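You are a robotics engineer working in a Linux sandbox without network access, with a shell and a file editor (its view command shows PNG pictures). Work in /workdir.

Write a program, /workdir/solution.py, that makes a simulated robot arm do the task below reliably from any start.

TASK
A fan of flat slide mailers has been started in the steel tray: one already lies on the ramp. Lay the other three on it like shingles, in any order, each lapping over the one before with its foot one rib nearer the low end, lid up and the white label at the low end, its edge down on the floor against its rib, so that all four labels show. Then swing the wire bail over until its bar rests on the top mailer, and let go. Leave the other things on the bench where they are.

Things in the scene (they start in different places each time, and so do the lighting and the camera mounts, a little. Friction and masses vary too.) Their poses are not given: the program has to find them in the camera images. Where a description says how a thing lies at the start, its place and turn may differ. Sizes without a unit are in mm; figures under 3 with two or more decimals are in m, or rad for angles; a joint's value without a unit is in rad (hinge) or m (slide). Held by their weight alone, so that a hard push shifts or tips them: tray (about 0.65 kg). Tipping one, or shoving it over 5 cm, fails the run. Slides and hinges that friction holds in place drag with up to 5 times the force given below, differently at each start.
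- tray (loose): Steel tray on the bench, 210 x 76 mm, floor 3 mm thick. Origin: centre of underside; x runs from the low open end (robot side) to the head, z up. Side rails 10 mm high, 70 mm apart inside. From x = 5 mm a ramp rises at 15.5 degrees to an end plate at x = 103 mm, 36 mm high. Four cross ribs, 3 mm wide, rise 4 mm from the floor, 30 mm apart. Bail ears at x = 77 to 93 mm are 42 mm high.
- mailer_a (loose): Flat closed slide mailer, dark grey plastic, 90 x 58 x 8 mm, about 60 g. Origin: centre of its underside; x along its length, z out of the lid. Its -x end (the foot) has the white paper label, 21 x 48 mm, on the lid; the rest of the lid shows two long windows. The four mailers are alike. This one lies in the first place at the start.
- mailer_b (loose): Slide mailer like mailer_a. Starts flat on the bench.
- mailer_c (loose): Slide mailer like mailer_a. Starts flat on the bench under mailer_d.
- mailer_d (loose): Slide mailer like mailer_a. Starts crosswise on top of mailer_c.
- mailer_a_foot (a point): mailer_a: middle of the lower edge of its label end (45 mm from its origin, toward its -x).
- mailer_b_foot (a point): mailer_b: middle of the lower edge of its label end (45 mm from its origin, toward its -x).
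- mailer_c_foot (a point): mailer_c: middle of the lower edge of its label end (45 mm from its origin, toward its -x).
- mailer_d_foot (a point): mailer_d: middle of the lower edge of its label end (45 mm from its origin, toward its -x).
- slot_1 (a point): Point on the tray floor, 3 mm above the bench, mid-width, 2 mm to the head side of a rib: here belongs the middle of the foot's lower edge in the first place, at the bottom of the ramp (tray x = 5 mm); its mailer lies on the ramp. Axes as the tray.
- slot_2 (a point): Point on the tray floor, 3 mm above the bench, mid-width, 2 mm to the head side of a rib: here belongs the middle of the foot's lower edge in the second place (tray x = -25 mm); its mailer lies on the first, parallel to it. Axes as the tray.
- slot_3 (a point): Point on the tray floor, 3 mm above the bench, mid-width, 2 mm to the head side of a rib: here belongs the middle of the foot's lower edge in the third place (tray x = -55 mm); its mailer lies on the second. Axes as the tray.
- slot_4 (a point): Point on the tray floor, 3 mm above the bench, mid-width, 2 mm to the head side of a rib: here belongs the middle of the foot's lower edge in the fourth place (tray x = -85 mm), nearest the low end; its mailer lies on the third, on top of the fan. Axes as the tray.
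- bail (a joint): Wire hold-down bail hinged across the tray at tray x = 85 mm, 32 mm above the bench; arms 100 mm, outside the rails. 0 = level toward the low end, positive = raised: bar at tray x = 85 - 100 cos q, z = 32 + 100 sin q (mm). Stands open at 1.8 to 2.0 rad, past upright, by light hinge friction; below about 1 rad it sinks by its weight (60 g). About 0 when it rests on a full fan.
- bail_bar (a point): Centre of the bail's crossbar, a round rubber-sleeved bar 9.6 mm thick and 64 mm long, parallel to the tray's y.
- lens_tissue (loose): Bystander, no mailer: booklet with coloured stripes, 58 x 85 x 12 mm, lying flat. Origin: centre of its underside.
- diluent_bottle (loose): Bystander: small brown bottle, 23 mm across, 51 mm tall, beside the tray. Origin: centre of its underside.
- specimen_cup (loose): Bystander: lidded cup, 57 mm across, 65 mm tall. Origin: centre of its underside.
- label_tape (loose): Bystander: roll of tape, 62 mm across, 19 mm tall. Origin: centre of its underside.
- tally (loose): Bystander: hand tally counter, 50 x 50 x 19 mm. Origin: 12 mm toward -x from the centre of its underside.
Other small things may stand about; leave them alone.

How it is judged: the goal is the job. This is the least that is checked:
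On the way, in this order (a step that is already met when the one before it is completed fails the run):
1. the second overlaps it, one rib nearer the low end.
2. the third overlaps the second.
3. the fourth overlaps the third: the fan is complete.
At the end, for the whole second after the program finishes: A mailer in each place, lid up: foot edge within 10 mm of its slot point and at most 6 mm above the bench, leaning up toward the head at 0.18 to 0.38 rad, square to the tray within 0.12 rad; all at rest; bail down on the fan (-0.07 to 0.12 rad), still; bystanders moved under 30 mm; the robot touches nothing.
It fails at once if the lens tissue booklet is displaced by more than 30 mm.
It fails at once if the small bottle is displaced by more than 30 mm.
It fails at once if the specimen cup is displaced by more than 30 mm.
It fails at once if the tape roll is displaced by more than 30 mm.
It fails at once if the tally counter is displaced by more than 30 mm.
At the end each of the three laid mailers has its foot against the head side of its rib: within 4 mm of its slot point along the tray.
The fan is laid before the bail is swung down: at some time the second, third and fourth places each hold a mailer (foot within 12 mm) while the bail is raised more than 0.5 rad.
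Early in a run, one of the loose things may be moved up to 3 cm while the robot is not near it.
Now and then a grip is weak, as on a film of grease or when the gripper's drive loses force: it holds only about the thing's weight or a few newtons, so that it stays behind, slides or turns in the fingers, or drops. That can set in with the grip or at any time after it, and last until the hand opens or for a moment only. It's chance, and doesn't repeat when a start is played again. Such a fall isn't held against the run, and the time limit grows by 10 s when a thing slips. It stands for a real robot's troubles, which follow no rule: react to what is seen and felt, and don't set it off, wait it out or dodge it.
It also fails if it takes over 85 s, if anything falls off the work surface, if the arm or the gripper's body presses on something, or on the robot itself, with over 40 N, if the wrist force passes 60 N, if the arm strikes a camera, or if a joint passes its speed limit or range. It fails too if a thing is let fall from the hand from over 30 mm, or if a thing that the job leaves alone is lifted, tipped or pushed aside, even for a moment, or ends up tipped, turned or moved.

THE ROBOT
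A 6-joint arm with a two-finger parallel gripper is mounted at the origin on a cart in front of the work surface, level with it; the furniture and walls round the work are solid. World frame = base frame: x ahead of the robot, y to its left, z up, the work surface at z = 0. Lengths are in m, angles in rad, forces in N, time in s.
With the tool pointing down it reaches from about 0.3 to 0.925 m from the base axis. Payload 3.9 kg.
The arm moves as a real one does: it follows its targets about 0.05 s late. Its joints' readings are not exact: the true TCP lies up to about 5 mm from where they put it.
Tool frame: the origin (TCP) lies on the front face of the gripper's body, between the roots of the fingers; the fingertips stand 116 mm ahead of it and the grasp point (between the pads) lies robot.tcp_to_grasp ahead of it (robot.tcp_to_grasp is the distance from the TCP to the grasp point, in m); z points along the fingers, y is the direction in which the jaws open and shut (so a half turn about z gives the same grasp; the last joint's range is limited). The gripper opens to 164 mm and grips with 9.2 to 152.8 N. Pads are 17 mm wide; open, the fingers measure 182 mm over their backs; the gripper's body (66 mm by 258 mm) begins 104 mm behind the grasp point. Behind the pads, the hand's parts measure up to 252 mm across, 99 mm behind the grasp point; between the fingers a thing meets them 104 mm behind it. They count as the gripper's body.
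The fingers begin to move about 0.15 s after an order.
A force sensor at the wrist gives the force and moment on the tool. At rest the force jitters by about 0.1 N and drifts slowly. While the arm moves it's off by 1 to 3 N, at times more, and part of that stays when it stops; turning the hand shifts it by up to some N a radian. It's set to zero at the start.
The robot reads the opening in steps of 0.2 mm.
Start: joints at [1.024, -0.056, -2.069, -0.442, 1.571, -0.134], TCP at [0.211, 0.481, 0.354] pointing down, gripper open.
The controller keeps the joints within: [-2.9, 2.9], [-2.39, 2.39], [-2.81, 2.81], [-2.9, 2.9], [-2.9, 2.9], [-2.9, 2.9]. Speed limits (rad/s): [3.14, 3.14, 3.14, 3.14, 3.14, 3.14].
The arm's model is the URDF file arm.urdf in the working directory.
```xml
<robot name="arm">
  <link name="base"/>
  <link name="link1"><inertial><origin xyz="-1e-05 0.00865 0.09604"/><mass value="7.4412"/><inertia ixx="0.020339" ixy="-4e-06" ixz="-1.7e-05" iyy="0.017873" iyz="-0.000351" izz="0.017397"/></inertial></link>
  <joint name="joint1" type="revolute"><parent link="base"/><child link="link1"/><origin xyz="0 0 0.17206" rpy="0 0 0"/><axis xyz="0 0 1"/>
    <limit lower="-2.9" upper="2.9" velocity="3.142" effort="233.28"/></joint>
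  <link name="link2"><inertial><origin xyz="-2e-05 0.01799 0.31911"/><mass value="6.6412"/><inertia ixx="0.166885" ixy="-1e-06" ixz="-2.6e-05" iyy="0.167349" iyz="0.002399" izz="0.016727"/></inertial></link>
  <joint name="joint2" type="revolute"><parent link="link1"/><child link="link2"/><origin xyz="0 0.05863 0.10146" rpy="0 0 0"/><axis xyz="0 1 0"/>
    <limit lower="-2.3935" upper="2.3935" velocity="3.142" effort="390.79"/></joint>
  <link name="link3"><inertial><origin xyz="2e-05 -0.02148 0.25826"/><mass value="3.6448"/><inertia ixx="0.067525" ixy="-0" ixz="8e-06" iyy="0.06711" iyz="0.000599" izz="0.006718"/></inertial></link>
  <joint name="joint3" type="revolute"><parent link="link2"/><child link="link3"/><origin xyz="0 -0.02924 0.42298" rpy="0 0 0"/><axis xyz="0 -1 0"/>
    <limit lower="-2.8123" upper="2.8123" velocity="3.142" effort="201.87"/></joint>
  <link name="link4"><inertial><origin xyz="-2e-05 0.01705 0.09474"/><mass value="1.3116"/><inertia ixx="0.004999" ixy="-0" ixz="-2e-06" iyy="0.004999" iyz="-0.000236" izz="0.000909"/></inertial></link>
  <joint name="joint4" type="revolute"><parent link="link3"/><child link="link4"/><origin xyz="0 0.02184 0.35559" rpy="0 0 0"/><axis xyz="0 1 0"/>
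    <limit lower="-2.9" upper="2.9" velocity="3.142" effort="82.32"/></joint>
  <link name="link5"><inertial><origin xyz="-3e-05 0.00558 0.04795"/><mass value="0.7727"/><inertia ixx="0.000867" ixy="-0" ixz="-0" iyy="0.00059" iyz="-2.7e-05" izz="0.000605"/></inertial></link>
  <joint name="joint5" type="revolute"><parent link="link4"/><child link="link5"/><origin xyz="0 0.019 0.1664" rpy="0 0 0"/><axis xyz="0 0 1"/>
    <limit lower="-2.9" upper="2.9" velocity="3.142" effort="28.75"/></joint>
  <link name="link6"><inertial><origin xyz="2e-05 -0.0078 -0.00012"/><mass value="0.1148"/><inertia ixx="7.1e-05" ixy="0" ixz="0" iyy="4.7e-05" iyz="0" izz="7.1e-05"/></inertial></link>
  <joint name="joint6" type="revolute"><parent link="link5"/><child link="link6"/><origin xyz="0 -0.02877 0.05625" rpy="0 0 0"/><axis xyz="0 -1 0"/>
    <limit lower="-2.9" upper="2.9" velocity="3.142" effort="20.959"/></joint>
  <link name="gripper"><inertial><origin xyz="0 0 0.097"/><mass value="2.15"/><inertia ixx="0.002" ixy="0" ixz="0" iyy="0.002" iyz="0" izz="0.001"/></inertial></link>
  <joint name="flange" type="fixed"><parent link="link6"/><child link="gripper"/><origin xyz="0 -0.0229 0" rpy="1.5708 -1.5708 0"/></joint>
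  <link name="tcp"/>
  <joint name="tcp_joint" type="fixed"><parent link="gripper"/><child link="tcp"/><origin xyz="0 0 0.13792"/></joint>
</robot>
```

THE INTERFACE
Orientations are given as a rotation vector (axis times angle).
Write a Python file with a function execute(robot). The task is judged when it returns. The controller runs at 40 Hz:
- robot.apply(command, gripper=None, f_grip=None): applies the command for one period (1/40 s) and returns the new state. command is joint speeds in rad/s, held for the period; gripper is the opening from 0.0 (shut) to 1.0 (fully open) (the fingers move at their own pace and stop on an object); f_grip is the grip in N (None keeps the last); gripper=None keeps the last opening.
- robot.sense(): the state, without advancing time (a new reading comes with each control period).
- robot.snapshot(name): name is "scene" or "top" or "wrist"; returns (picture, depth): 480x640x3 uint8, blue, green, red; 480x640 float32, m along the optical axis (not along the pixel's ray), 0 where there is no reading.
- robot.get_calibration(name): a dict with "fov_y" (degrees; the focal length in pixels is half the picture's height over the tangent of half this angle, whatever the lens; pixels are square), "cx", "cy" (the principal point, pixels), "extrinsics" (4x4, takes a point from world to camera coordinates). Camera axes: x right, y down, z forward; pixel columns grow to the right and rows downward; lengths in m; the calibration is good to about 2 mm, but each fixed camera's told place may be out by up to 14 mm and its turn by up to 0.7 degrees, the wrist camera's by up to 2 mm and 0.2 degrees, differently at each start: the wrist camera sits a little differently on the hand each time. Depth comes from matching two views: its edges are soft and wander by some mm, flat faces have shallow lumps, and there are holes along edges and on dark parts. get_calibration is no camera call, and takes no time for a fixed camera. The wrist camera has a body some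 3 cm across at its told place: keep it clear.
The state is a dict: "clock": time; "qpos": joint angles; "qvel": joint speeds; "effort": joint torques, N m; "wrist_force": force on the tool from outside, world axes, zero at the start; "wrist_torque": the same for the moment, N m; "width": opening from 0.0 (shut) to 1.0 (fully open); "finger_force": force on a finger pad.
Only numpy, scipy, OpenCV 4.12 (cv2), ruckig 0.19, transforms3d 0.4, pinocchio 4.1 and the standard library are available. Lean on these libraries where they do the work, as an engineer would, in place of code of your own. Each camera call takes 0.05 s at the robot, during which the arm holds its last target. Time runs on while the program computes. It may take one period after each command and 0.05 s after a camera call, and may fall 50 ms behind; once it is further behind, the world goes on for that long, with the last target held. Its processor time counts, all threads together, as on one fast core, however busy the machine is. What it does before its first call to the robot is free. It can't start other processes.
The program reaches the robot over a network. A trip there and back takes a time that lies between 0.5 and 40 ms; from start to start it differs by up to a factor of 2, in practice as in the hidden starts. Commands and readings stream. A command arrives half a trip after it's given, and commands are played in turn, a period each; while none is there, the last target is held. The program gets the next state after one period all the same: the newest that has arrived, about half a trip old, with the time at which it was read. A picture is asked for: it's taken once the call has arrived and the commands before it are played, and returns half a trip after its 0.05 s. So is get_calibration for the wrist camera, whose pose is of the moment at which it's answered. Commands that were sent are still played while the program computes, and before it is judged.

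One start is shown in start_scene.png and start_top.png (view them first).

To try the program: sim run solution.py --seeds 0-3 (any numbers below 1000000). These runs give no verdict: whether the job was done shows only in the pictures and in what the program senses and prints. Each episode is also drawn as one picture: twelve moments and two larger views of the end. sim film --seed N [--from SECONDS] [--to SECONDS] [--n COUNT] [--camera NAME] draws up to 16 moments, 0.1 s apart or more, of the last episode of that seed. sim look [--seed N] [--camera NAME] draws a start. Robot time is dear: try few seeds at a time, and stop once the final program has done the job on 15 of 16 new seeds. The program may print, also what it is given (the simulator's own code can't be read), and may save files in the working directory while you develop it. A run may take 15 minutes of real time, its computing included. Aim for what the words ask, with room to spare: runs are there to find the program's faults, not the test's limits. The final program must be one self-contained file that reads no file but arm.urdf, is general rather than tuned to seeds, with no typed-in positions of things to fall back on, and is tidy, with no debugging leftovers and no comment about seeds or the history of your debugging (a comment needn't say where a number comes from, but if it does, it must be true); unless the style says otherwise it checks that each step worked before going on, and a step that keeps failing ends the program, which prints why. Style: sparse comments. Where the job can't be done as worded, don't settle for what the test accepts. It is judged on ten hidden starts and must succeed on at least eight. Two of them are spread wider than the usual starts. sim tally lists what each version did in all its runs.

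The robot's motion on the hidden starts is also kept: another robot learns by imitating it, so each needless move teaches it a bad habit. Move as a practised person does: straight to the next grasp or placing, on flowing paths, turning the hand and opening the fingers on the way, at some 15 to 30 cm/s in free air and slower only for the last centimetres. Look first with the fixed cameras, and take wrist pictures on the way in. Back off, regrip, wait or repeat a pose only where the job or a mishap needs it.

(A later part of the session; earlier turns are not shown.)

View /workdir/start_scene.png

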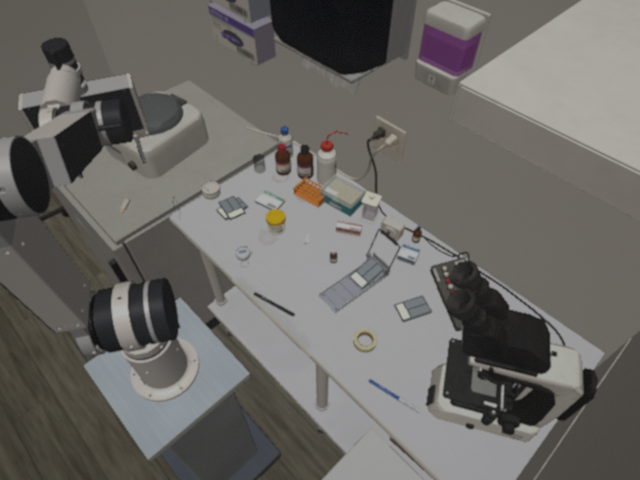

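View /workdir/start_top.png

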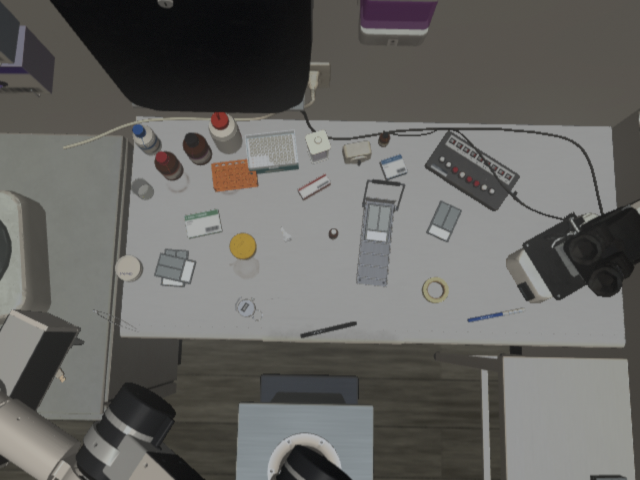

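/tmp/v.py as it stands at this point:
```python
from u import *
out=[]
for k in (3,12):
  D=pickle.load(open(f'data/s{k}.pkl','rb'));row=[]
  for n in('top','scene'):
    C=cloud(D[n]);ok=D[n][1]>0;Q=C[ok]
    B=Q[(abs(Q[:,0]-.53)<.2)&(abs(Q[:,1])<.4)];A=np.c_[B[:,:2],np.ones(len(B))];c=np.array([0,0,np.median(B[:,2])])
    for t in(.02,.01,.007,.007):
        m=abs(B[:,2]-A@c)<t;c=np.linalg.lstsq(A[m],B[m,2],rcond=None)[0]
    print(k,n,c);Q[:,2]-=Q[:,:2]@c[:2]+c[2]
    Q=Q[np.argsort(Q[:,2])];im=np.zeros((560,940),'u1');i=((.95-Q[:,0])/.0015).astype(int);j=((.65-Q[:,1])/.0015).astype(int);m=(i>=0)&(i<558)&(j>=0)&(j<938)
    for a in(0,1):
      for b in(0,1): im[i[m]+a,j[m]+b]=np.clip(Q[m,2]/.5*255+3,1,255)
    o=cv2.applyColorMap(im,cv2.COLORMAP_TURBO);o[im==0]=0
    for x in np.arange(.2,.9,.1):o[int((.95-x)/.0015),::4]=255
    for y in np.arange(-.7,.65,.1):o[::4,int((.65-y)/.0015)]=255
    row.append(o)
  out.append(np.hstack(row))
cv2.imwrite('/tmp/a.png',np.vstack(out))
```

```bash
cd /workdir; cat > solution.py <<'E'
"""Lay three slide mailers into the tray like shingles, then swing the bail down on them.

Frames: a mailer's and the tray's are as in the task. The hand's has its origin between
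the fingertips, z back along the fingers and x toward the wrist camera.
"""
import itertools
from collections import namedtuple

import cv2
import numpy as np
import pinocchio as pin
from ruckig import InputParameter, Ruckig, Trajectory
from scipy.ndimage import gaussian_filter1d
from scipy.spatial.transform import Rotation

cv2.setNumThreads(1)

DT = 1 / 40
FINGER = 0.116
STROKE = 0.164
Q_LIMIT = np.array([2.9, 2.39, 2.81, 2.9, 2.9, 2.9])

HALF_LENGTH, HALF_WIDTH, THICKNESS = 0.045, 0.029, 0.008
LABEL = (-0.0423, -0.0213, -0.024, 0.024)
WINDOWS = ((-0.0156, 0.0416, 0.0022, 0.0248), (-0.0156, 0.0416, -0.0248, -0.0022))

RAMP = np.radians(15.5)
FLOOR = 0.003
SLOTS = (0.005, -0.025, -0.055, -0.085)
RIB_BEHIND_SLOT = 0.0035
SEATED = -0.0009  # the leaning end face meets the rib with the foot this far from the slot point
RAIL_Y = 0.0365
HINGE_X, HINGE_Z, BAIL_ARM, BAIL_WIDTH = 0.085, 0.032, 0.100, 0.088
BAIL_DOWN = 0.037

FAST, TURN_RATE = 0.28, 1.9
HOVER = 0.09
JAWS_OPEN, JAWS_BAIL = 0.074, 0.108
TIP_GAP = 0.002
TRIES = 4

# Boxes in the hand frame, as (low corner, high corner).
HAND = [((-0.033, -0.129, 0.111), (0.033, 0.129, 0.245)),
        ((-0.045, -0.045, 0.245), (0.045, 0.045, 0.390)),
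        ((0.0, -0.020, 0.215), (0.095, 0.020, 0.255))]
FINGERS = [((-0.009, -0.047, 0.0), (0.009, 0.047, 0.111))]
LOAD = [((-0.050, -0.029, -0.012), (0.050, 0.029, 0.015))]

Lid = namedtuple("Lid", "pose scale seen")
Grasp = namedtuple("Grasp", "cost flip lean shift")


class Failure(Exception):
    """The job cannot go on."""


class Mishap(Exception):
    """A step went wrong and may be tried again."""


class Slip(Mishap):
    """The fingers have lost what they held."""


# ---------------------------------------------------------------- geometry

def frame(x=0.0, y=0.0, z=0.0, yaw=0.0, pitch=0.0, roll=0.0):
    T = np.eye(4)
    T[:3, :3] = pin.rpy.rpyToMatrix(float(roll), float(pitch), float(yaw))
    T[:3, 3] = x, y, z
    return T


def coords(T):
    return np.r_[T[:3, 3], pin.rpy.matrixToRpy(T[:3, :3].copy())[::-1]]


inv = np.linalg.inv


def place(T, points):
    return points @ T[:3, :3].T + T[:3, 3]


def wrap(angle):
    return (angle + np.pi) % (2 * np.pi) - np.pi


def raised(T, height):
    return frame(z=height) @ T


def grid(xs, ys, z=0.0):
    X, Y = np.meshgrid(xs, ys)
    return np.stack([X, Y, np.full_like(X, z)], -1)


def fit_plane(points, start, bands):
    """Frame on the plane through the points near z = start, dropping outliers band by band."""
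    A = np.c_[points[:, :2], np.ones(len(points))]
    c = np.array([0.0, 0.0, start])
    for band in bands:
        near = abs(points[:, 2] - A @ c) < band
        if near.sum() < 20:
            return None
        c = np.linalg.lstsq(A[near], points[near, 2], rcond=None)[0]
    return frame(z=c[2], pitch=-np.arctan(c[0]), roll=np.arctan(c[1] / np.hypot(1, c[0])))


def levelled(T, bench, height=0.0):
    x, y, _, yaw = coords(inv(bench) @ T)[:4]
    return bench @ frame(x, y, height, yaw)


def thinned(points, cell):
    keys = np.floor(points / cell).astype(np.int64) @ [1, 1 << 20, 1 << 40]
    return points[np.unique(keys, return_index=True)[1]]


def clearance(hands, boxes, points):
    hands = np.array(hands)
    low, high = hands[:, :2, 3].min(0) - 0.25, hands[:, :2, 3].max(0) + 0.25
    points = points[((points[:, :2] > low) & (points[:, :2] < high)).all(1)]
    if not len(points):
        return np.inf
    local = ((points - hands[:, None, :3, 3]) @ hands[:, :3, :3]).astype(np.float32)
    nearest = np.inf
    for box in np.array(boxes, np.float32):
        out = abs(local - box.mean(0)) - (box[1] - box[0]) / 2
        depth = np.maximum(np.maximum(out[..., 0], out[..., 1]), out[..., 2])
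        nearest = min(nearest, depth.min())
    return float(nearest)


def in_slot(slot, gap=0.0, rise=0.0):
    """A mailer's pose in the tray, its foot short of the rib by gap and above the floor by rise."""
    return frame(SLOTS[slot] + SEATED + gap, 0, FLOOR + rise, pitch=-RAMP) @ frame(HALF_LENGTH)


def slot_error(tray, mailer, slot):
    """The foot's offset from its seat (x, y, z) and the mailer's yaw, pitch and roll errors."""
    foot = inv(tray) @ mailer @ frame(-HALF_LENGTH)
    return coords(foot) - [SLOTS[slot] + SEATED, 0, FLOOR, 0, -RAMP, 0]


def is_seated(error):
    return -0.0025 < error[0] < 0.0038 and (abs(error[1:5]) < [0.0075, 0.003, 0.08, 0.07]).all()


def bar_at(angle):
    return frame(HINGE_X - BAIL_ARM * np.cos(angle), 0, HINGE_Z + BAIL_ARM * np.sin(angle))


def open_bail_points(tray):
    hinge, points = np.array([HINGE_X, 0, HINGE_Z]), []
    for angle in (1.8, 1.9, 2.0):
        bar = bar_at(angle)[:3, 3]
        left = np.array([0, BAIL_WIDTH / 2, 0])
        for a, b in ((hinge + left, bar + left), (bar + left, bar - left), (bar - left, hinge - left)):
            points.append(np.linspace(a, b, 9))
    return place(tray, np.vstack(points))


# ---------------------------------------------------------------- vision

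class View:
    def __init__(self, shot, calibration, pose, depth_scale=1.0):
        self.grey = cv2.cvtColor(shot[0], cv2.COLOR_BGR2GRAY).astype(np.float32)
        depth = shot[1] * np.float32(depth_scale)
        self.depth = np.where(depth > 0, depth, np.float32(np.nan))
        # Nearest reading around each pixel; zero inside large holes.
        self.front = cv2.erode(np.where(depth > 0, depth, np.float32(9)), np.ones((5, 5), np.uint8))
        self.front[self.front > 8] = 0
        self.focal = depth.shape[0] / 2 / np.tan(np.radians(calibration["fov_y"]) / 2)
        self.centre = np.array([calibration["cx"], calibration["cy"]])
        self.pose = pose

    def sample(self, image, points):
        p = place(inv(self.pose), points)
        uv = (p[..., :2] / p[..., 2:] * self.focal + self.centre).astype(np.float32)
        return cv2.remap(image, uv, None, cv2.INTER_LINEAR), p[..., 2]

    def shade(self, points):
        return self.sample(self.grey, points)[0]

    def visible(self, points, slack):
        front, distance = self.sample(self.front, points)
        return front > distance - slack

    def surface(self, points):
        """What the camera sees on the rays through the points."""
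        depth, distance = self.sample(self.depth, points)
        eye = self.pose[:3, 3]
        return eye + (points - eye) * (depth / distance)[..., None]

    def cloud(self, step):
        v, u = np.mgrid[0:self.depth.shape[0]:step, 0:self.depth.shape[1]:step]
        rays = np.dstack([(np.dstack([u, v]) - self.centre) / self.focal, np.ones(u.shape)])
        points = (rays * self.depth[::step, ::step, None]).reshape(-1, 3)
        return place(self.pose, points[np.isfinite(points[:, 2])])

    def bench(self, around, radius, band):
        points = self.cloud(6) - [around[0], around[1], 0]
        points = points[(np.hypot(points[:, 0], points[:, 1]) < radius) & (abs(points[:, 2]) < 0.04)]
        counts, edges = np.histogram(points[:, 2], 80, (-0.04, 0.04))
        level = edges[gaussian_filter1d(counts.astype(float), 1.5).argmax()]
        plane = fit_plane(points, level, band * np.array([3, 2, 1.5, 1, 1]))
        if plane is None:
            raise Mishap("the bench is not in view")
        return frame(around[0], around[1]) @ plane


def lid_shade(points):
    def inside(x0, x1, y0, y1):
        x, y = points[..., 0], points[..., 1]
        return (x > x0) & (x < x1) & (y > y0) & (y < y1)
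    outside = ~inside(-HALF_LENGTH, HALF_LENGTH, -HALF_WIDTH, HALF_WIDTH)
    windows = inside(*WINDOWS[0]) | inside(*WINDOWS[1])
    return (inside(*LABEL) + 0.4 * windows + 0.7 * outside).astype(np.float32)


def band_pass(image):
    return cv2.GaussianBlur(image, (0, 0), 0.6) - cv2.GaussianBlur(image, (0, 0), 3.0)


def lid_templates():
    fine = (np.arange(57 * 3) - 85) * CELL / 3
    templates = []
    for yaw in np.arange(48) * 2 * np.pi / 48:
        local = place(frame(yaw=-yaw), grid(fine, fine))
        shade = cv2.resize(lid_shade(local), (57, 57), interpolation=cv2.INTER_AREA)
        mask = (abs(local[1::3, 1::3, :2]) < [HALF_LENGTH + 0.001, HALF_WIDTH + 0.001]).all(-1)
        pattern = band_pass(cv2.GaussianBlur(shade, (0, 0), 0.5))
        pattern = (pattern - pattern[mask].mean()) * mask
        templates.append((yaw, pattern / np.linalg.norm(pattern), mask))
    return templates


def lid_edges():
    points, normals = [], []
    for x0, x1, y0, y1 in (LABEL,) + WINDOWS:
        for x in np.arange(x0 + 0.003, x1 - 0.002, 0.003):
            points += [(x, y0, THICKNESS), (x, y1, THICKNESS)]
            normals += [(0, 1, 0), (0, -1, 0)]
        for y in np.arange(y0 + 0.003, y1 - 0.002, 0.002):
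            points += [(x0, y, THICKNESS), (x1, y, THICKNESS)]
            normals += [(1, 0, 0), (-1, 0, 0)]
    return np.array(points), np.array(normals, float)


CELL = 0.002
TEMPLATES = lid_templates()
EDGE_POINTS, EDGE_NORMALS = lid_edges()


def find_lids(view, plane, reach, count, hide=(), max_turn=np.pi):
    """Rough (score, pose) of mailers whose lids lie near the plane, within reach of its origin."""
    xs, ys = (np.arange(-n, n + 1) * CELL for n in (int(r / CELL) + 28 for r in reach))
    points = place(plane, grid(xs, ys))
    image = band_pass(np.log(view.shade(points) + 20))
    image *= cv2.erode(view.visible(points, 0.04).astype(np.uint8), np.ones((3, 3), np.uint8))
    for mailer in hide:
        local = place(inv(mailer), points)
        image[(abs(local[..., 0]) < HALF_LENGTH + 0.002) & (abs(local[..., 1]) < HALF_WIDTH + 0.002)] = 0
    image = np.tanh(image / 0.15)
    templates = [t for t in TEMPLATES if abs(wrap(t[0])) <= max_turn]
    match = np.array([cv2.matchTemplate(image, t[1], cv2.TM_CCORR) for t in templates])
    best, found = match.max(0), []
    for _ in range(count):
        i, j = np.unravel_index(best.argmax(), best.shape)
        yaw, pattern, mask = templates[match[:, i, j].argmax()]
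        score = best[i, j] / (image[i:i + 57, j:j + 57][mask].std() * np.sqrt(mask.sum()) + 1e-6)
        found.append((score, plane @ frame(xs[j + 28], ys[i + 28], -THICKNESS, yaw)))
        cv2.circle(best, (int(j), int(i)), 12, -1, -1)
    return sorted(found, key=lambda f: -f[0])


def fit_lid(view, pose):
    """Refine a mailer's pose: its plane from depth, the rest from the label's and windows' edges."""
    patch = grid(np.linspace(-0.039, 0.039, 40), np.linspace(-0.023, 0.023, 24), THICKNESS)
    for span in (0.006, 0.003, 0.002):
        seen = place(inv(pose), view.surface(place(pose, patch))).reshape(-1, 3)
        seen = seen[abs(seen[:, 2] - THICKNESS) < 4 * span]
        if len(seen) < 100:
            return None
        plane = fit_plane(seen, np.median(seen[:, 2]), [2 * span, span, 0.002, 0.0015])
        if plane is None:
            return None
        pose = pose @ plane @ frame(z=-THICKNESS)

        steps = np.arange(-span, span, 0.0002)
        probes = place(pose, EDGE_POINTS[:, None] + EDGE_NORMALS[:, None] * steps[:, None])
        slope = gaussian_filter1d(view.shade(probes), 3, axis=1, order=1, mode="nearest")
        offset = steps[slope.argmax(1)]
        shown = view.visible(probes, 0.005)[:, [0, -1]].all(1)
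        usable = shown & (slope.max(1) > 0.8)
        (x, y, _), (nx, ny, _) = EDGE_POINTS.T, EDGE_NORMALS.T
        A = np.c_[nx, ny, x * ny - y * nx, x * nx + y * ny]
        weight = usable.astype(float)
        for spread in (span, span / 3, 0.0006, 0.0005):
            B = A * weight[:, None]
            step = np.linalg.solve(B.T @ A + np.diag([1e-3, 1e-3, 1e-5, 1e-3]), B.T @ offset)
            miss = offset - A @ step
            weight = usable / (1 + (miss / spread) ** 2) ** 2
        pose = pose @ frame(step[0], step[1], 0, step[2])
    good = usable & (abs(miss) < 0.0008)
    ends, sides = (good & (nx != 0)).sum(), (good & (ny != 0)).sum()
    if good.sum() < 0.7 * shown.sum() or ends < 8 or sides < 10 or abs(step[3]) > 0.04:
        return None
    return Lid(pose, 1 + step[3], good.mean())


def best_lid(view, candidates):
    for _, pose in candidates:
        lid = fit_lid(view, pose)
        if lid is not None:
            return lid
    return None


def fit_tray(view, tray, slot):
    """Refine the tray's pose on the ribs and rails that are still bare. Returns (score, pose)."""
    res, side = 0.0005, 10
    xs, ys = np.arange(-0.120, SLOTS[slot - 1] + 0.01, res), np.arange(-0.056, 0.056, res)
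    height = place(inv(tray), view.surface(place(tray, grid(xs, ys, 0.0055))))[..., 2]
    height[height > 0.014] = np.nan

    def ridges(axis):
        ridge = height - (np.roll(height, side, axis) + np.roll(height, -side, axis)) / 2
        return cv2.GaussianBlur(np.nan_to_num(ridge).astype(np.float32), (0, 0), 2)

    ribs = grid(np.array(SLOTS[slot:]) - RIB_BEHIND_SLOT, np.linspace(-0.028, 0.028, 24)).reshape(-1, 3)
    rails = grid(np.arange(-0.100, SLOTS[slot - 1] - 0.01, 0.002), [-RAIL_Y, RAIL_Y]).reshape(-1, 3)
    shifts, turns = np.arange(-0.008, 0.0081, 0.00025), np.arange(-0.06, 0.061, 0.004)
    pivot = rails[:, 0].mean()

    def response(image, points, axis):
        moved = np.empty((len(turns), len(shifts), len(points), 2), np.float32)
        moved[..., 0] = points[:, 0] - turns[:, None, None] * points[:, 1]
        moved[..., 1] = points[:, 1] + turns[:, None, None] * (points[:, 0] - pivot)
        moved[..., axis] += shifts[:, None]
        cells = ((moved - np.float32([xs[0], ys[0]])) / np.float32(res)).reshape(-1, len(points), 2)
        return cv2.remap(image, cells, None, cv2.INTER_LINEAR).sum(1).reshape(len(turns), -1)

    along, across = response(ridges(1), ribs, 0), response(ridges(0), rails, 1)
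    total = along.max(1) + across.max(1)
    k = (total * (1 - 10 * turns ** 2)).argmax()
    if along[k].max() < 0.012 or across[k].max() < 0.025:
        return 0.0, None
    dx, dy = shifts[along[k].argmax()], shifts[across[k].argmax()]
    return total[k], tray @ frame(pivot + dx, dy, 0, turns[k]) @ frame(-pivot)


def find_bail(view, tray, low=-0.1, high=2.15):
    """(Contrast, angle) at which the black bar stands out best."""
    angles = np.arange(low, high, 0.004)
    bars = place(tray, np.array([bar_at(a)[:3, 3] for a in angles]))
    flank = np.cross(bars - view.pose[:3, 3], tray[:3, 1])
    flank /= np.linalg.norm(flank, axis=1, keepdims=True)
    line = bars[:, None] + np.linspace(-0.026, 0.026, 14)[:, None] * tray[:3, 1]

    def shade(offsets):
        return np.mean([np.log(view.shade(line + d * flank[:, None]) + 20).mean(1) for d in offsets], 0)

    rim = np.array([0.0055, 0.0065, 0.0075])
    contrast = (shade(rim) + shade(-rim)) / 2 - shade(np.linspace(-0.0042, 0.0042, 7))
    contrast *= view.visible(line, 0.02).mean(1) > 0.5
    contrast = gaussian_filter1d(contrast, 1.5)
    return contrast.max(), angles[contrast.argmax()]


# ---------------------------------------------------------------- motion

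MODEL = pin.buildModelFromUrdf("arm.urdf")
DATA = MODEL.createData()
TCP = MODEL.getFrameId("tcp")
TCP_TO_HAND = frame(z=FINGER, roll=np.pi)


def forward(q):
    pin.framesForwardKinematics(MODEL, DATA, q)
    return DATA.oMf[TCP].homogeneous @ TCP_TO_HAND


def bearing(hand):
    return np.arctan2(hand[1, 3], hand[0, 3]) - 0.14


def hand_coords(hand):
    """Coordinates whose yaw is unwound to suit the last joint's range."""
    c = coords(hand)
    c[3] = bearing(hand) + wrap(c[3] - bearing(hand))
    return c


def solve(hand, q=None):
    if q is None:
        q = np.array([bearing(hand), 0.2, -2.3, -0.9, np.pi / 2, bearing(hand) - hand_coords(hand)[3]])
    goal = hand @ inv(TCP_TO_HAND)
    for _ in range(25):
        J = pin.computeFrameJacobian(MODEL, DATA, q, TCP, pin.LOCAL_WORLD_ALIGNED)
        now = pin.updateFramePlacement(MODEL, DATA, TCP)
        error = np.r_[goal[:3, 3] - now.translation, pin.log3(goal[:3, :3] @ now.rotation.T)]
        if abs(error).max() < 1e-6:
            return q
        step = np.linalg.solve(J.T @ J + 1e-7 * np.eye(6), J.T @ error)
        q = q + step / max(1, abs(step).max() / 0.3)
    return None


def strain(q):
    """Zero for a comfortable posture, growing as the elbow folds; infinite out of range."""
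    if q is None or (abs(q) > Q_LIMIT - 0.04).any():
        return np.inf
    return (max(0, -q[2] - 2.6) / 0.1) ** 2


def profile(length, turn, speed):
    """Progress from 0 to 1 per period along one leg, and the periods its start and stop take."""
    length, turn = max(length, 1e-5), max(turn, 1e-5)
    job, motion = InputParameter(1), Trajectory(1)
    job.target_position = [1.0]
    job.max_velocity = [min(speed / length, TURN_RATE / turn, 50)]
    job.max_acceleration = [min(1.2 / length, 7 / turn, 500)]
    job.max_jerk = [min(9 / length, 50 / turn, 5000)]
    Ruckig(1).calculate(job, motion)
    times = np.linspace(0, motion.duration, int(motion.duration / DT) + 2)
    progress = np.array([motion.at_time(t)[0][0] for t in times])
    rate = np.diff(progress)
    return progress[1:], int(np.argmax(rate > 0.98 * rate.max()))


def blend(start, legs):
    """Hand coordinates per period through the (pose, speed) legs, each begun as the last slows."""
    pieces, here, end, last_ramp = [], start, 0, 0
    for pose, speed in legs:
        change = hand_coords(pose) - here
        progress, ramp = profile(np.linalg.norm(change[:3]), np.linalg.norm(change[3:]), speed)
        begin = end - min(ramp, last_ramp)
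        pieces.append((begin, progress, change))
        here, end, last_ramp = here + change, begin + len(progress), ramp
    path = np.tile(start, (end, 1))
    for begin, progress, change in pieces:
        path[begin:] += np.pad(progress, (0, end - begin - len(progress)), "edge")[:, None] * change
    return path


class Arm:
    def __init__(self, robot):
        self.robot = robot
        self.calibration = robot.get_calibration("wrist")
        self.state = robot.sense()
        self.q = self.state["qpos"].copy()
        self.at = hand_coords(forward(self.q))
        self.mount = inv(self.hand) @ inv(self.calibration["extrinsics"])
        self.opening, self.grip = STROKE, 25.0
        self.held_width = None
        self.forces = [self.state["wrist_force"]]

    @property
    def hand(self):
        return frame(*self.at)

    @property
    def width(self):
        return self.state["width"] * STROKE

    def step(self, at):
        q = solve(frame(*at), self.q)
        if q is None or (abs(q) > Q_LIMIT - 0.005).any():
            raise Failure("the path leaves the arm's range")
        speed = (q - self.q) / DT
        speed /= max(1, abs(speed).max() / 2.8)
        self.state = self.robot.apply(speed, gripper=self.opening / STROKE, f_grip=self.grip)
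        self.q, self.at = self.q + speed * DT, at
        self.forces.append(self.state["wrist_force"])

    def wait(self, periods):
        for _ in range(periods):
            self.step(self.at)

    def brake(self, velocity):
        periods = int(max(np.linalg.norm(velocity[:3]) / 1.5, abs(velocity[3]) / 9) / DT ** 2)
        for share in np.linspace(1, 0, periods + 2)[1:-1]:
            self.step(self.at + share * velocity)

    def follow(self, path, limit=15.0, push=None, on_end=None):
        """Play a path. Returns True if a force over the limit (along push, if given) stopped it."""
        rest = np.mean(self.forces[-3:], 0)
        trail = [self.at] * 3
        for i, at in enumerate(path):
            if on_end and i == max(0, len(path) - 5):
                on_end()
            self.step(at)
            trail.append(at)
            if self.held_width and self.width < self.held_width - 0.004:
                self.held_width, self.opening = None, max(self.width, JAWS_OPEN)
                self.brake(at - trail[-2])
                raise Slip("the grip slipped")
            force = self.forces[-1] - rest
            if (np.linalg.norm(force) if push is None else -force @ push) > limit:
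                self.step(trail[-3])
                return True
        return False

    def move(self, *legs, **options):
        return self.follow(blend(self.at, legs), **options)

    def look(self, depth_scale):
        self.wait(2)
        shot = self.robot.snapshot("wrist")
        return View(shot, self.calibration, self.hand @ self.mount, depth_scale)

    def shut(self, grip):
        self.opening, self.grip = 0.0, grip

    def await_grip(self, width):
        for _ in range(24):
            before = self.width
            self.wait(1)
            if self.state["finger_force"] > 0.5 * self.grip and abs(before - self.width) < 0.0003:
                break
            if self.width < width - 0.008:
                break
        if abs(self.width - width) > 0.006:
            self.release(width + 0.016)
            raise Mishap("the fingers did not close on it")
        self.held_width = self.width

    def release(self, opening):
        self.held_width, self.opening = None, opening
        for _ in range(30):
            self.wait(1)
            if self.width > opening - 0.006:
                break


# ---------------------------------------------------------------- the job

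def grasp_pose(mailer, grasp):
    height = TIP_GAP + 0.0085 * abs(np.sin(grasp.lean))
    return mailer @ frame(grasp.shift, 0, height, pitch=grasp.lean) @ frame(yaw=np.pi * grasp.flip)


def heading(hand):
    return frame(yaw=coords(hand)[3])[:3, 0]


def shifted(T, offset):
    return frame(*offset) @ T


def pick_viewpoint(hand):
    """Above a grasp, drawn back until the gripper's body no longer hides the mailer."""
    in_view = 0.014 + HOVER * np.tan(0.36 + coords(hand)[4])
    return shifted(raised(hand, HOVER), -max(0, 0.065 - in_view) * heading(hand))


def tray_viewpoint(hand, tray, origin):
    """Above and beside a place, on the side the load comes from, so that it hides no rib."""
    side = np.sign((inv(tray) @ origin)[1, 3]) or 1
    back = -0.045 if hand[:3, 0] @ tray[:3, 0] > 0 else 0.0
    return shifted(hand, tray[:3, :3] @ [back, 0.085 * side, 0.08])


class Job:
    def __init__(self, robot):
        self.robot = robot
        shot = robot.snapshot("top")
        self.arm = Arm(robot)
        self.depth_scales = []
        self.laid = 1
        self.tray_measured = False
        self.side_bias = 0.0
        self.survey(shot)

    def look(self):
        return self.arm.look(np.mean(self.depth_scales or [1.0]))

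    def top_view(self, shot):
        calibration = self.robot.get_calibration("top")
        view = View(shot, calibration, inv(calibration["extrinsics"]))
        bench = view.bench((0.55, 0), 0.3, 0.006)
        view.pose = view.pose.copy()
        height = (inv(bench) @ view.pose)[2, 3]
        view.pose[:3, :3] = bench[:3, :3].T @ view.pose[:3, :3]
        view.pose[2, 3] = height
        return view

    def mailers_from_top(self, view):
        found = []
        for score, pose in find_lids(view, frame(0.52, 0, 0.014), (0.22, 0.48), 8):
            if score > 0.6 and all(np.linalg.norm((pose - f)[:2, 3]) > 0.04 for f in found):
                found.append(pose)
        return found

    def survey(self, shot):
        view = self.top_view(shot)
        mailers = self.mailers_from_top(view)
        if len(mailers) < 2:
            raise Failure("the top camera shows too few mailers")
        trays = [levelled(m, np.eye(4)) @ frame(-in_slot(0)[0, 3]) for m in mailers]

        def likeness(tray):
            ends = place(tray, grid([0.02, 0.075], np.linspace(-0.02, 0.02, 9), 0.02))
            foot, head = np.nanmedian(view.surface(ends)[..., 2], 0)
            return np.nan_to_num(head - foot) / 0.015 + find_bail(view, tray, 1.7, 2.1)[0] / 0.5

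        first = int(np.argmax([likeness(t) for t in trays]))
        self.tray = trays[first]
        self.loose = [m for i, m in enumerate(mailers) if i != first]

        points = view.cloud(2)
        points = points[(points[:, 2] > 0.04) & (points[:, 2] < 0.65) & (points[:, 0] > 0.28)]
        points = points[(points[:, 0] < 0.85) & (abs(points[:, 1]) < 0.7)]
        on_hand = np.linalg.norm(points[:, :2] - self.arm.at[:2], axis=1) < 0.18
        on_tray = (abs(place(inv(self.tray) , points)[:, :2] - [0.08, 0]) < [0.09, 0.06]).all(1)
        points = thinned(points[~on_hand & ~on_tray], 0.015)
        undersides = points[points[:, 2] > 0.15] - [0, 0, 0.06]
        self.clutter = np.vstack([points, undersides])

    def crowding(self, hands, boxes):
        """By how much, in cm, the hand comes nearer than wanted to the clutter or the open bail."""
        return 100 * (max(0, 0.018 - clearance(hands, boxes, self.clutter))
                      + 1.5 * max(0, 0.016 - clearance(hands, boxes, open_bail_points(self.tray))))

    def travel(self, goal):
        arm = self.arm
        start, legs = arm.hand, []
        if arm.at[2] < 0.07:
            far = np.linalg.norm((goal - start)[:2, 3]) > 0.03
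            start = raised(start, (0.085 if far else 0.06) - min(arm.at[2], 0.02))
            legs = [(start, FAST)]
        middle = frame(*(hand_coords(start) + hand_coords(goal)) / 2)
        inward = -middle[:3, 3] * [1, 1, 0] / np.hypot(*middle[:2, 3])
        boxes = HAND + FINGERS + (LOAD if arm.held_width else [])
        unavoidable = self.crowding([arm.hand, start, goal], boxes)
        options = []
        for up, back in ((0, 0), (0.01, 0.04), (0.05, 0), (0.03, 0.08), (0.09, 0), (0.13, 0.04)):
            via = [(shifted(raised(middle, up), back * inward), FAST)] if up else []
            path = blend(arm.at, legs + via + [(goal, FAST)])
            hands = [frame(*at) for at in path[3::4]]
            q, cost = arm.q, self.crowding(hands, boxes)
            for hand in hands:
                q = solve(hand, q)
                if q is None or (abs(q) > Q_LIMIT - 0.02).any():
                    break
            else:
                options.append((cost, path))
                if cost <= unavoidable + 0.2:
                    break
        if not options:
            raise Failure("no path within the arm's range")
        if arm.follow(min(options, key=lambda o: o[0])[1]):
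            raise Mishap("the hand met something on its way")

    def plan_grasp(self, mailer, nearby=None, flips=(0, 1), leans=None):
        """The grasp that best suits both the pick and the next place; None if none suits both."""
        target = self.tray @ in_slot(self.laid)
        q_now, best = self.arm.q, Grasp(np.inf, 0, 0, 0)
        for flip, lean in itertools.product(flips, leans or np.radians([10, 3, 17, -6, 24, -15, -24])):
            cost = ((lean - np.radians(8)) / 0.2) ** 2 + 0.3 * flip
            if cost >= best.cost:
                continue
            grasp = Grasp(cost, flip, lean, 0)
            pick, put = grasp_pose(mailer, grasp), grasp_pose(target, grasp)
            beside = tray_viewpoint(put, self.tray, mailer)
            qs = [solve(hand) for hand in (pick, pick_viewpoint(pick), put, beside)]
            cost += strain(qs[0]) + strain(qs[2]) + max(strain(qs[1]), strain(qs[3]))
            if cost >= best.cost:
                continue
            cost += 0.3 * (abs(qs[0][5] - q_now[5]) + abs(qs[2][5] - qs[0][5]) + abs(qs[2][5]) / 2)
            cost += 3 * self.crowding([put, beside], HAND)
            for shift in (0, 0.008, -0.008, 0.016, 0.024):
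                total = cost + (shift / 0.012) ** 2
                if total >= best.cost:
                    break
                pick = grasp_pose(mailer, Grasp(0, flip, lean, shift))
                column = [raised(pick, h) for h in (0, 0.015, 0.05)]
                total += 3 * self.crowding(column + [pick_viewpoint(pick)], HAND + FINGERS)
                if nearby is not None:
                    total += 1000 * max(0, 0.004 - clearance(column, FINGERS, nearby))
                if total < best.cost:
                    best = Grasp(total, flip, lean, shift)
        return best if np.isfinite(best.cost) else None

    def turning_grasp(self, mailer):
        """An upright grasp for a mailer that must be turned on the bench before it can be laid."""
        grasps = [Grasp(0, flip, 0, 0) for flip in (0, 1)]
        grasps = [g._replace(cost=strain(solve(grasp_pose(mailer, g)))) for g in grasps]
        if not np.isfinite(min(grasps).cost):
            raise Failure("a mailer lies out of reach")
        return min(grasps)

    def in_fan(self, mailer):
        return any((abs(slot_error(self.tray, mailer, s))[:4] < [0.012, 0.012, 0.005, 0.2]).all()
                   for s in range(self.laid))

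    def see_mailer(self, view, guess, reach):
        plane = frame(guess[0, 3], guess[1, 3], min(guess[2, 3], 0.015) + THICKNESS)
        lids = []
        for score, pose in find_lids(view, plane, (reach, reach), 3 if reach < 0.1 else 6):
            lid = fit_lid(view, pose) if score > 0.3 else None
            if lid is not None and not self.in_fan(lid.pose):
                lids.append(lid)
                if lid.seen > 0.8:
                    break
        return max(lids, key=lambda lid: lid.seen, default=None)

    def note(self, mailer, same_within=0.03):
        self.loose = [m for m in self.loose if np.linalg.norm((m - mailer)[:2, 3]) > same_within]
        self.loose.append(mailer)

    def note_the_one_beneath(self, view, bench, mailer):
        plane = levelled(mailer, bench, THICKNESS)
        return find_lids(view, plane, (0.03, 0.03), 1, hide=[mailer])[0][1]

    def search(self, near):
        """Find a mailer that is not where it was expected: from the wrist, else from the top."""
        arm = self.arm
        arm.opening = JAWS_OPEN
        x, y = near[:2, 3]
        yaw = bearing(near) + np.clip(arm.at[3] - bearing(near), -2.5, 2.5)
        self.travel(frame(x, y, 0.16, yaw) @ frame(-0.03))
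        lid = self.see_mailer(self.look(), frame(x, y), 0.15)
        if lid is not None:
            return lid.pose
        for side in np.sign(self.tray[1, 3] - y + 1e-6) * np.array([1, -1]):
            self.travel(frame(0.36, 0.22 * side, 0.16, 0.5 * side))
            for pose in self.mailers_from_top(self.top_view(self.robot.snapshot("top"))):
                seat = self.tray @ in_slot(self.laid - 1)
                known = [seat] + self.loose
                if all(np.linalg.norm((pose - m)[:2, 3]) > 0.025 for m in known):
                    return pose
        raise Failure("no mailer is to be seen lid up on the bench")

    def pick(self, guess):
        """Fetch the mailer near the guess. Returns where it lay and whether it can be laid from this grasp."""
        arm = self.arm
        arm.opening = JAWS_OPEN
        for _ in range(TRIES):
            grasp = self.plan_grasp(guess) or self.turning_grasp(guess)
            viewpoint = pick_viewpoint(grasp_pose(guess, grasp))
            self.travel(viewpoint)
            view = self.look()
            lid = self.see_mailer(view, guess, 0.056)
            if lid is None:
                guess = self.search(guess)
                continue
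            self.target = guess = lid.pose
            if lid.seen > 0.85:
                self.depth_scales.append(np.mean(self.depth_scales or [1.0]) / lid.scale)
                view.depth *= self.depth_scales[-1] and 1.0
            bench = view.bench(guess[:2, 3], 0.14, 0.0015)
            mailer, height = guess, (inv(bench) @ guess)[2, 3]
            if mailer[:3, 2] @ bench[:3, 2] > np.cos(0.04):
                mailer = levelled(mailer, bench, height)

            local = place(inv(mailer), view.cloud(2))
            around = (abs(local[:, :2]) < 0.09).all(1) & (local[:, 2] > 0.004) & (local[:, 2] < 0.07)
            own = (abs(local[:, :2]) < [HALF_LENGTH + 0.004, HALF_WIDTH + 0.004]).all(1)
            nearby = place(mailer, thinned(local[around & ~own], 0.003))
            planned = self.plan_grasp(mailer, nearby, flips=(grasp.flip, 1 - grasp.flip))
            hand = grasp_pose(mailer, planned or self.turning_grasp(mailer))
            if lid.seen > 0.5 and abs(hand_coords(hand)[3] - arm.at[3]) < 0.6:
                break
        else:
            raise Mishap("no good view of the mailer")

        over_tray = (abs((inv(self.tray) @ mailer)[:2, 3]) < [0.14, 0.07]).all()
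        beneath = []
        if height > THICKNESS / 2 and not over_tray:
            beneath = [self.note_the_one_beneath(view, bench, mailer)]

        hand = hand @ frame(y=-self.side_bias)
        if arm.move((raised(hand, 0.055), FAST), (raised(hand, 0.010), 0.15),
                    (hand, 0.012 if over_tray else 0.03), limit=7.0, on_end=lambda: arm.shut(25.0)):
            if (inv(mailer) @ arm.hand)[2, 3] > THICKNESS - 0.002:
                arm.release(JAWS_OPEN)
                raise Mishap("a finger met something above the mailer")
            arm.move((raised(arm.hand, 0.0008), 0.02))
            arm.shut(25.0)
        arm.await_grip(2 * HALF_WIDTH)
        for pose in beneath:
            self.note(pose)
        return mailer, planned is not None

    def set_down(self, mailer, in_hand):
        arm = self.arm
        hand = mailer @ inv(in_hand)
        if np.linalg.norm((hand - arm.hand)[:2, 3]) > 0.03:
            self.travel(raised(hand, 0.08))
        arm.move((raised(hand, 0.012 if arm.at[2] < 0.04 else 0.04), FAST), (raised(hand, 0.004), 0.08))
        arm.move((raised(hand, -0.002), 0.008), limit=2.5, push=np.array([0, 0, -1.0]))
        arm.release(JAWS_OPEN)

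    def turn_on_bench(self, mailer, in_hand):
        for turn in (0.4, -0.4, 0.7, -0.7):
            turned = mailer @ frame(yaw=turn)
            if np.isfinite(strain(solve(turned @ inv(in_hand)))) and self.plan_grasp(turned):
                self.arm.move((raised(self.arm.hand, 0.012), 0.1))
                self.set_down(turned, in_hand)
                return turned
        raise Failure("no grasp takes the mailer to the tray")

    def see_load(self, view, in_hand):
        """The held mailer's pose in the hand, as the camera finds it now."""
        for pitch in (0, 0.3, -0.3, 0.6, -0.6):
            lid = fit_lid(view, self.arm.hand @ in_hand @ frame(pitch=pitch))
            if lid is not None:
                change = coords(inv(self.arm.hand @ in_hand) @ lid.pose)
                if abs(change[4]) < 0.03:
                    # Unturned: trust the grasp's tilt, and the depth where the lid is seen.
                    seen_x = 0.02 * np.sign(in_hand[0, 0])
                    change[2], change[4] = change[2] - seen_x * change[4], 0
                return in_hand @ frame(*change[:5])
        return None

    def see_tray(self, view):
        """Measure the tray. Returns the pose of the fan's top mailer, None if it is not seen."""
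        top = self.laid - 1
        bench = view.bench(self.tray[:2, 3], 0.18, 0.0015)
        expected = self.tray @ in_slot(top)
        lid = fit_lid(view, expected) if self.tray_measured else None
        if lid is None:
            lid = best_lid(view, find_lids(view, expected @ frame(z=THICKNESS), (0.056, 0.056), 2, max_turn=0.55))
        starts = [self.tray] if self.tray_measured else []
        if lid is not None and not (starts and is_seated(slot_error(self.tray, lid.pose, top))):
            starts.append(levelled(lid.pose, bench) @ frame(-in_slot(top)[0, 3]))
        fits = [fit_tray(view, levelled(start, bench), self.laid) for start in starts]
        tray = max(fits, key=lambda f: f[0], default=(0, None))[1]
        if tray is None:
            if starts:
                self.tray = starts[-1]
            return False, None
        self.tray, self.tray_measured = tray, True
        return True, lid and lid.pose

    def lay(self, origin, in_hand):
        arm, slot = self.arm, self.laid

        def hand(gap, rise):
            return self.tray @ in_slot(slot, gap, rise) @ inv(in_hand)

        for _ in range(TRIES):
            self.travel(tray_viewpoint(hand(0, 0), self.tray, origin))
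            view = self.look()
            found, top = self.see_tray(view)
            if found:
                break
        else:
            raise Failure("the tray's ribs are not to be seen")

        seen = self.see_load(view, in_hand)
        fan_good = top is not None and is_seated(slot_error(self.tray, top, slot - 1))
        if seen is not None:
            in_hand = seen
            self.side_bias = in_hand[1, 3]
        if seen is None or not fan_good or not np.isfinite(strain(solve(hand(0, 0)))):
            self.set_down(self.spare_place(origin), in_hand)
            self.target = arm.hand @ in_hand
            if not fan_good:
                self.note(self.target)
                self.laid, self.target = slot - 1, self.tray @ in_slot(slot - 1) if top is None else top
            raise Mishap("the mailer sits badly in the hand" if fan_good else "the fan has been disturbed")

        down, toward_rib = -self.tray[:3, 2], -self.tray[:3, 0]
        self.target = self.tray @ in_slot(slot)
        arm.move((hand(0.003, 0.045), FAST), (hand(0.003, 0.010), 0.15), (hand(0.003, 0.0024), 0.025), limit=6.0)
        arm.wait(2)
        height = (inv(self.tray) @ (arm.hand - hand(0, 0)))[2, 3]
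        arm.move((hand(-0.0015, height - 0.0008), 0.009), limit=1.3, push=toward_rib)
        normal = (self.tray @ in_slot(slot))[:3, 2]
        arm.move((shifted(arm.hand, -(height + 0.0005) * normal), 0.007), limit=1.8, push=down)
        arm.release(JAWS_OPEN)

        view = self.look()
        lid = fit_lid(view, self.target)
        if lid is None or not is_seated(slot_error(self.tray, lid.pose, slot)):
            raise Mishap("the mailer did not settle against its rib")
        self.laid += 1

    def spare_place(self, origin):
        if abs((inv(self.tray) @ origin)[1, 3]) < 0.07:
            return self.last_place
        return origin

    def next_mailer(self):
        if not self.loose:
            return self.search(self.last_place)
        distances = [np.linalg.norm(m[:2, 3] - self.arm.at[:2]) for m in self.loose]
        return self.loose.pop(int(np.argmin(distances)))

    def lay_fan(self):
        self.target, lost, failures = None, False, 0
        while self.laid < len(SLOTS):
            try:
                if self.target is None:
                    self.target = self.next_mailer()
                elif lost:
                    self.target = self.search(self.target)
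                lost = False
                origin, direct = self.pick(self.target)
                if abs((inv(self.tray) @ origin)[1, 3]) > 0.07:
                    self.last_place = origin
                in_hand = inv(self.arm.hand) @ origin
                if not direct:
                    self.target = self.turn_on_bench(origin, in_hand)
                    raise Mishap("the mailer had to be turned on the bench")
                self.lay(origin, in_hand)
                self.target, failures = None, 0
            except Mishap as mishap:
                failures += 1
                print(f"mailer for place {self.laid + 1}: {mishap}")
                if failures >= TRIES:
                    raise Failure(f"place {self.laid + 1} could not be filled: {mishap}") from None
                if isinstance(mishap, Slip):
                    lost = self.arm.at[2] > 0.06
                    self.target = frame(*self.arm.at[:2], 0, coords(self.target)[3]) if lost else self.target

    def bail_hand(self, angle, flip):
        return self.tray @ bar_at(angle) @ frame(z=-0.009, yaw=np.pi * flip) @ frame(y=-self.side_bias)

    def swing(self, angle, flip):
        arm = self.arm
        hand = self.bail_hand(angle, flip)
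        if arm.move((raised(hand, 0.02), FAST), (hand, 0.08), limit=7.0, on_end=lambda: arm.shut(10.0)):
            arm.release(JAWS_BAIL)
            raise Mishap("a finger met the bail")
        arm.await_grip(BAIL_WIDTH)
        sweep = angle - BAIL_DOWN - 0.03
        progress, _ = profile(BAIL_ARM * sweep, 0, 0.15)
        arm.follow([hand_coords(self.bail_hand(angle - p * sweep, flip)) for p in progress], limit=20.0)
        arm.wait(2)
        arm.move((self.bail_hand(BAIL_DOWN - 0.04, flip), 0.01), limit=2.0, push=-self.tray[:3, 2])
        arm.release(JAWS_BAIL)

    def close_bail(self):
        arm = self.arm
        flip = int(arm.hand[:3, 0] @ self.tray[:3, 0] < 0)
        if any(np.isinf(strain(solve(self.bail_hand(a, flip)))) for a in (0, 2.0)):
            flip = 1 - flip
        arm.opening = JAWS_BAIL
        angle = 1.9
        for _ in range(TRIES):
            try:
                over = raised(self.bail_hand(angle, flip), 0.04 if angle > 0.5 else 0.06)
                rise = over[2, 3] - arm.at[2]
                corner = shifted(raised(arm.hand, rise), 0.3 * (over - arm.hand)[:3, 3] * [1, 1, 0])
                arm.move(*[(pose, FAST) for pose in ([corner, over] if rise > 0.07 else [over])])
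                contrast, angle = find_bail(self.look(), self.tray)
                if contrast < 0.3:
                    angle = 1.5
                    raise Mishap("the bar is not in view")
                if angle < 0.15:
                    return
                self.swing(angle, flip)
                angle = BAIL_DOWN
            except Mishap as mishap:
                print(f"bail: {mishap}")
                arm.release(JAWS_BAIL)
        raise Failure("the bail could not be brought down")


def execute(robot):
    try:
        job = Job(robot)
        job.lay_fan()
        job.close_bail()
        job.arm.wait(2)
        print("done: the fan is laid and the bail is down")
    except (Failure, Mishap) as reason:
        print(f"stopped: {reason}")
E
cat > /tmp/t1.py <<'E'
import sys,time,pickle;sys.path.insert(0,'/workdir')
from solution import *
np.set_printoptions(precision=3,suppress=True,linewidth=200)
class R:
    def __init__(s,D):s.D=D
    def snapshot(s,n):return s.D[n][:2]
    def get_calibration(s,n):return s.D[n][2]
    def sense(s):return s.D['s']
for k in range(14):
    r=R(pickle.load(open(f'data/s{k}.pkl','rb')));t=time.time();j=Job(r);t=time.time()-t
    v=j.top_view(r.snapshot('top'))
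    print(k,round(t,2),np.array([s for s,_ in find_lids(v,frame(0.52, 0, 0.014), (0.22, 0.48), 8)]),coords(j.tray)[[0,1,3]],np.array(find_bail(v,j.tray,1.7,2.1)),len(j.clutter))
    for m in j.loose:
        t=time.time();g=j.plan_grasp(m);print('    ',coords(m)[[0,1,3]],g and np.array(g),round(time.time()-t,3))
E
python3 /tmp/t1.py
```

```text
0 0.86 [0.872 0.864 0.772 0.744 0.736 0.706 0.563 0.485] [ 0.512 -0.058 -0.262] [0.784 1.988] 2580
     [0.434 0.318 1.702] [0.659 0.    0.175 0.   ] 0.012
     [0.564 0.246 1.047] [0.409 0.    0.175 0.   ] 0.007
     [ 0.538  0.19  -1.963] [1.332 0.    0.175 0.   ] 0.012
     [ 0.498 -0.054  2.88 ] None 0.02
     [ 0.444  0.258 -1.44 ] [1.105 0.    0.175 0.   ] 0.012
1 0.35 [0.899 0.861 0.846 0.756 0.732 0.722 0.614 0.567] [ 0.567 -0.132  0.131] [0.815 1.868] 3081
     [ 0.38  -0.356 -1.833] [1.013 0.    0.052 0.   ] 0.021
     [0.572 0.364 2.094] [0.848 0.    0.175 0.   ] 0.014
     [ 0.396 -0.296  1.309] [1.117 0.    0.175 0.   ] 0.016
     [ 0.604  0.31  -1.047] [3.46  0.    0.052 0.   ] 0.054
     [ 0.552 -0.134 -3.011] [1.805 1.    0.175 0.   ] 0.02
2 0.25 [0.896 0.872 0.842 0.744 0.743 0.731 0.66  0.554] [ 0.55  -0.148 -0.262] [0.687 1.912] 2709
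     [0.592 0.316 2.749] [1.359 0.    0.175 0.   ] 0.007
     [ 0.454 -0.298  0.654] [0.731 0.    0.175 0.   ] 0.007
     [ 0.536 -0.144  2.88 ] None 0.015
     [ 0.406 -0.336 -2.487] [ 2.629  0.    -0.105  0.   ] 0.021
     [ 0.65   0.292 -0.393] [ 3.086  0.    -0.105 -0.008] 0.026
3 0.17 [0.914 0.873 0.766 0.745 0.722 0.634 0.591 0.569] [ 0.479 -0.204 -0.131] [0.644 1.808] 2736
     [ 0.592 -0.334  1.309] [1.227 0.    0.052 0.   ] 0.019
     [ 0.43  -0.338  0.393] [1.134 0.    0.297 0.   ] 0.023
     [ 0.576 -0.394 -1.833] [1.095 0.    0.052 0.   ] 0.023
     [ 0.462 -0.208  3.142] [1.772 0.    0.175 0.   ] 0.016
4 0.24 [0.836 0.828 0.823 0.769 0.751 0.714 0.603 0.561] [ 0.48  -0.134 -0.262] [0.231 1.876] 4110
     [ 0.378 -0.302  2.094] None 0.019
     [ 0.522 -0.318 -1.571] [0.641 0.    0.175 0.   ] 0.008
     [ 0.464 -0.128  2.88 ] None 0.014
     [ 0.528 -0.256  1.44 ] [1.555 0.    0.052 0.   ] 0.013
     [ 0.414 -0.354 -0.916] [ 1.656  0.     0.052 -0.008] 0.018
     [ 0.634 -0.008 -2.618] [1.609 0.    0.175 0.   ] 0.008
5 0.26 [0.858 0.78  0.732 0.708 0.685 0.658 0.618 0.582] [ 0.519 -0.142 -0.131] [0.785 1.812] 3729
     [ 0.436  0.316 -0.262] [0.605 0.    0.175 0.   ] 0.007
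     [ 0.432 -0.254  0.131] [0.384 0.    0.175 0.   ] 0.006
     [0.374 0.332 2.88 ] [1.279 0.    0.175 0.   ] 0.011
     [ 0.504 -0.134  2.88 ] None 0.02
     [ 0.634 -0.014 -2.618] [12.238  0.     0.052 -0.008] 0.058
6 0.22 [0.933 0.873 0.861 0.769 0.768 0.735 0.564 0.495] [ 0.408  0.187 -1.047] [0.018 1.852] 4494
     [0.4   0.2   2.094] [2.582 0.    0.175 0.   ] 0.022
     [ 0.522 -0.14  -0.131] [1.72  0.    0.175 0.   ] 0.012
     [0.528 0.39  1.571] [1.177 0.    0.175 0.   ] 0.014
     [ 0.46  -0.132  3.011] [2.386 1.    0.175 0.   ] 0.019
     [ 0.528  0.328 -1.571] [1.031 0.    0.175 0.   ] 0.014
7 0.26 [0.868 0.842 0.746 0.72  0.696 0.624 0.618 0.576] [ 0.528 -0.152 -0.262] [0.709 1.876] 5305
     [ 0.412 -0.378  2.88 ] [1.628 0.    0.175 0.   ] 0.014
     [ 0.6   -0.334  0.916] [0.837 0.    0.175 0.   ] 0.011
     [ 0.562 -0.384 -2.225] [1.201 0.    0.052 0.   ] 0.017
     [ 0.512 -0.152  3.011] [1.833 0.    0.175 0.   ] 0.014
     [ 0.62  -0.012 -2.618] [11.254  0.     0.175 -0.008] 0.076
8 0.24 [0.884 0.838 0.802 0.725 0.718 0.639 0.582 0.536] [ 0.543 -0.124  0.   ] [0.759 1.984] 2719
     [ 0.602 -0.346  0.524] [0.58  0.    0.175 0.   ] 0.01
     [ 0.422  0.238 -1.833] [1.498 0.    0.175 0.   ] 0.012
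     [ 0.55  -0.378 -2.618] [1.917 0.    0.052 0.   ] 0.025
     [ 0.528 -0.13  -3.011] [1.789 0.    0.175 0.   ] 0.016
     [ 0.642 -0.016 -2.618] [14.884  0.     0.175  0.   ] 0.061
9 0.22 [0.845 0.806 0.764 0.744 0.738 0.575 0.547 0.511] [ 0.537 -0.086  0.   ] [0.314 1.932] 2734
     [ 0.438  0.192 -0.654] [0.7   0.    0.175 0.   ] 0.011
     [ 0.594 -0.258  0.262] [0.377 0.    0.175 0.   ] 0.009
     [ 0.522 -0.092 -3.011] [1.8   0.    0.175 0.   ] 0.019
     [ 0.536 -0.28  -2.749] [1.451 0.    0.175 0.   ] 0.014
10 0.27 [0.889 0.855 0.825 0.756 0.739 0.71  0.679 0.564] [ 0.506 -0.08  -0.262] [0.249 1.928] 2755
     [ 0.386 -0.372  2.749] [1.639 0.    0.175 0.   ] 0.016
     [ 0.384  0.32  -0.654] [0.749 0.    0.175 0.   ] 0.011
     [ 0.49  -0.076  2.88 ] None 0.022
     [ 0.444 -0.394 -0.393] [ 4.919  0.    -0.105  0.   ] 0.032
     [0.336 0.36  2.487] [1.008 0.    0.175 0.   ] 0.007
11 0.21 [0.843 0.84  0.82  0.749 0.693 0.682 0.674 0.56 ] [ 0.466 -0.188 -0.262] [0.836 1.828] 4639
     [ 0.364  0.268 -0.654] [0.805 0.    0.175 0.   ] 0.009
     [ 0.348 -0.272  1.178] [1.244 0.    0.175 0.   ] 0.011
     [ 0.45  -0.184  2.88 ] [1.905 1.    0.052 0.   ] 0.014
     [ 0.324 -0.33  -1.963] [0.74  0.    0.175 0.   ] 0.01
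     [0.314 0.306 2.487] [1.089 0.    0.175 0.   ] 0.008
12 0.19 [0.882 0.88  0.873 0.749 0.726 0.674 0.62  0.562] [ 0.474 -0.122 -0.262] [0.815 1.872] 4630
     [ 0.594 -0.27   2.88 ] [13.632  0.     0.175 -0.008] 0.042
     [ 0.408 -0.406 -2.356] [13.633  0.     0.419  0.008] 0.044
     [ 0.452 -0.36   0.785] [0.862 0.    0.175 0.   ] 0.01
     [ 0.46 -0.12  2.88] None 0.019
     [ 0.632 -0.012 -2.618] [1.596 0.    0.175 0.   ] 0.013
13 0.22 [0.917 0.842 0.827 0.761 0.74  0.736 0.658 0.569] [ 0.547 -0.094 -0.131] [0.145 1.864] 3160
     [0.386 0.268 1.702] [0.646 0.    0.175 0.   ] 0.009
     [ 0.504  0.182 -1.702] [1.24  0.    0.175 0.   ] 0.01
     [ 0.394  0.206 -1.44 ] [1.297 0.    0.175 0.   ] 0.01
     [0.512 0.244 1.44 ] [0.584 0.    0.175 0.   ] 0.007
     [ 0.532 -0.09   3.011] None 0.017
```

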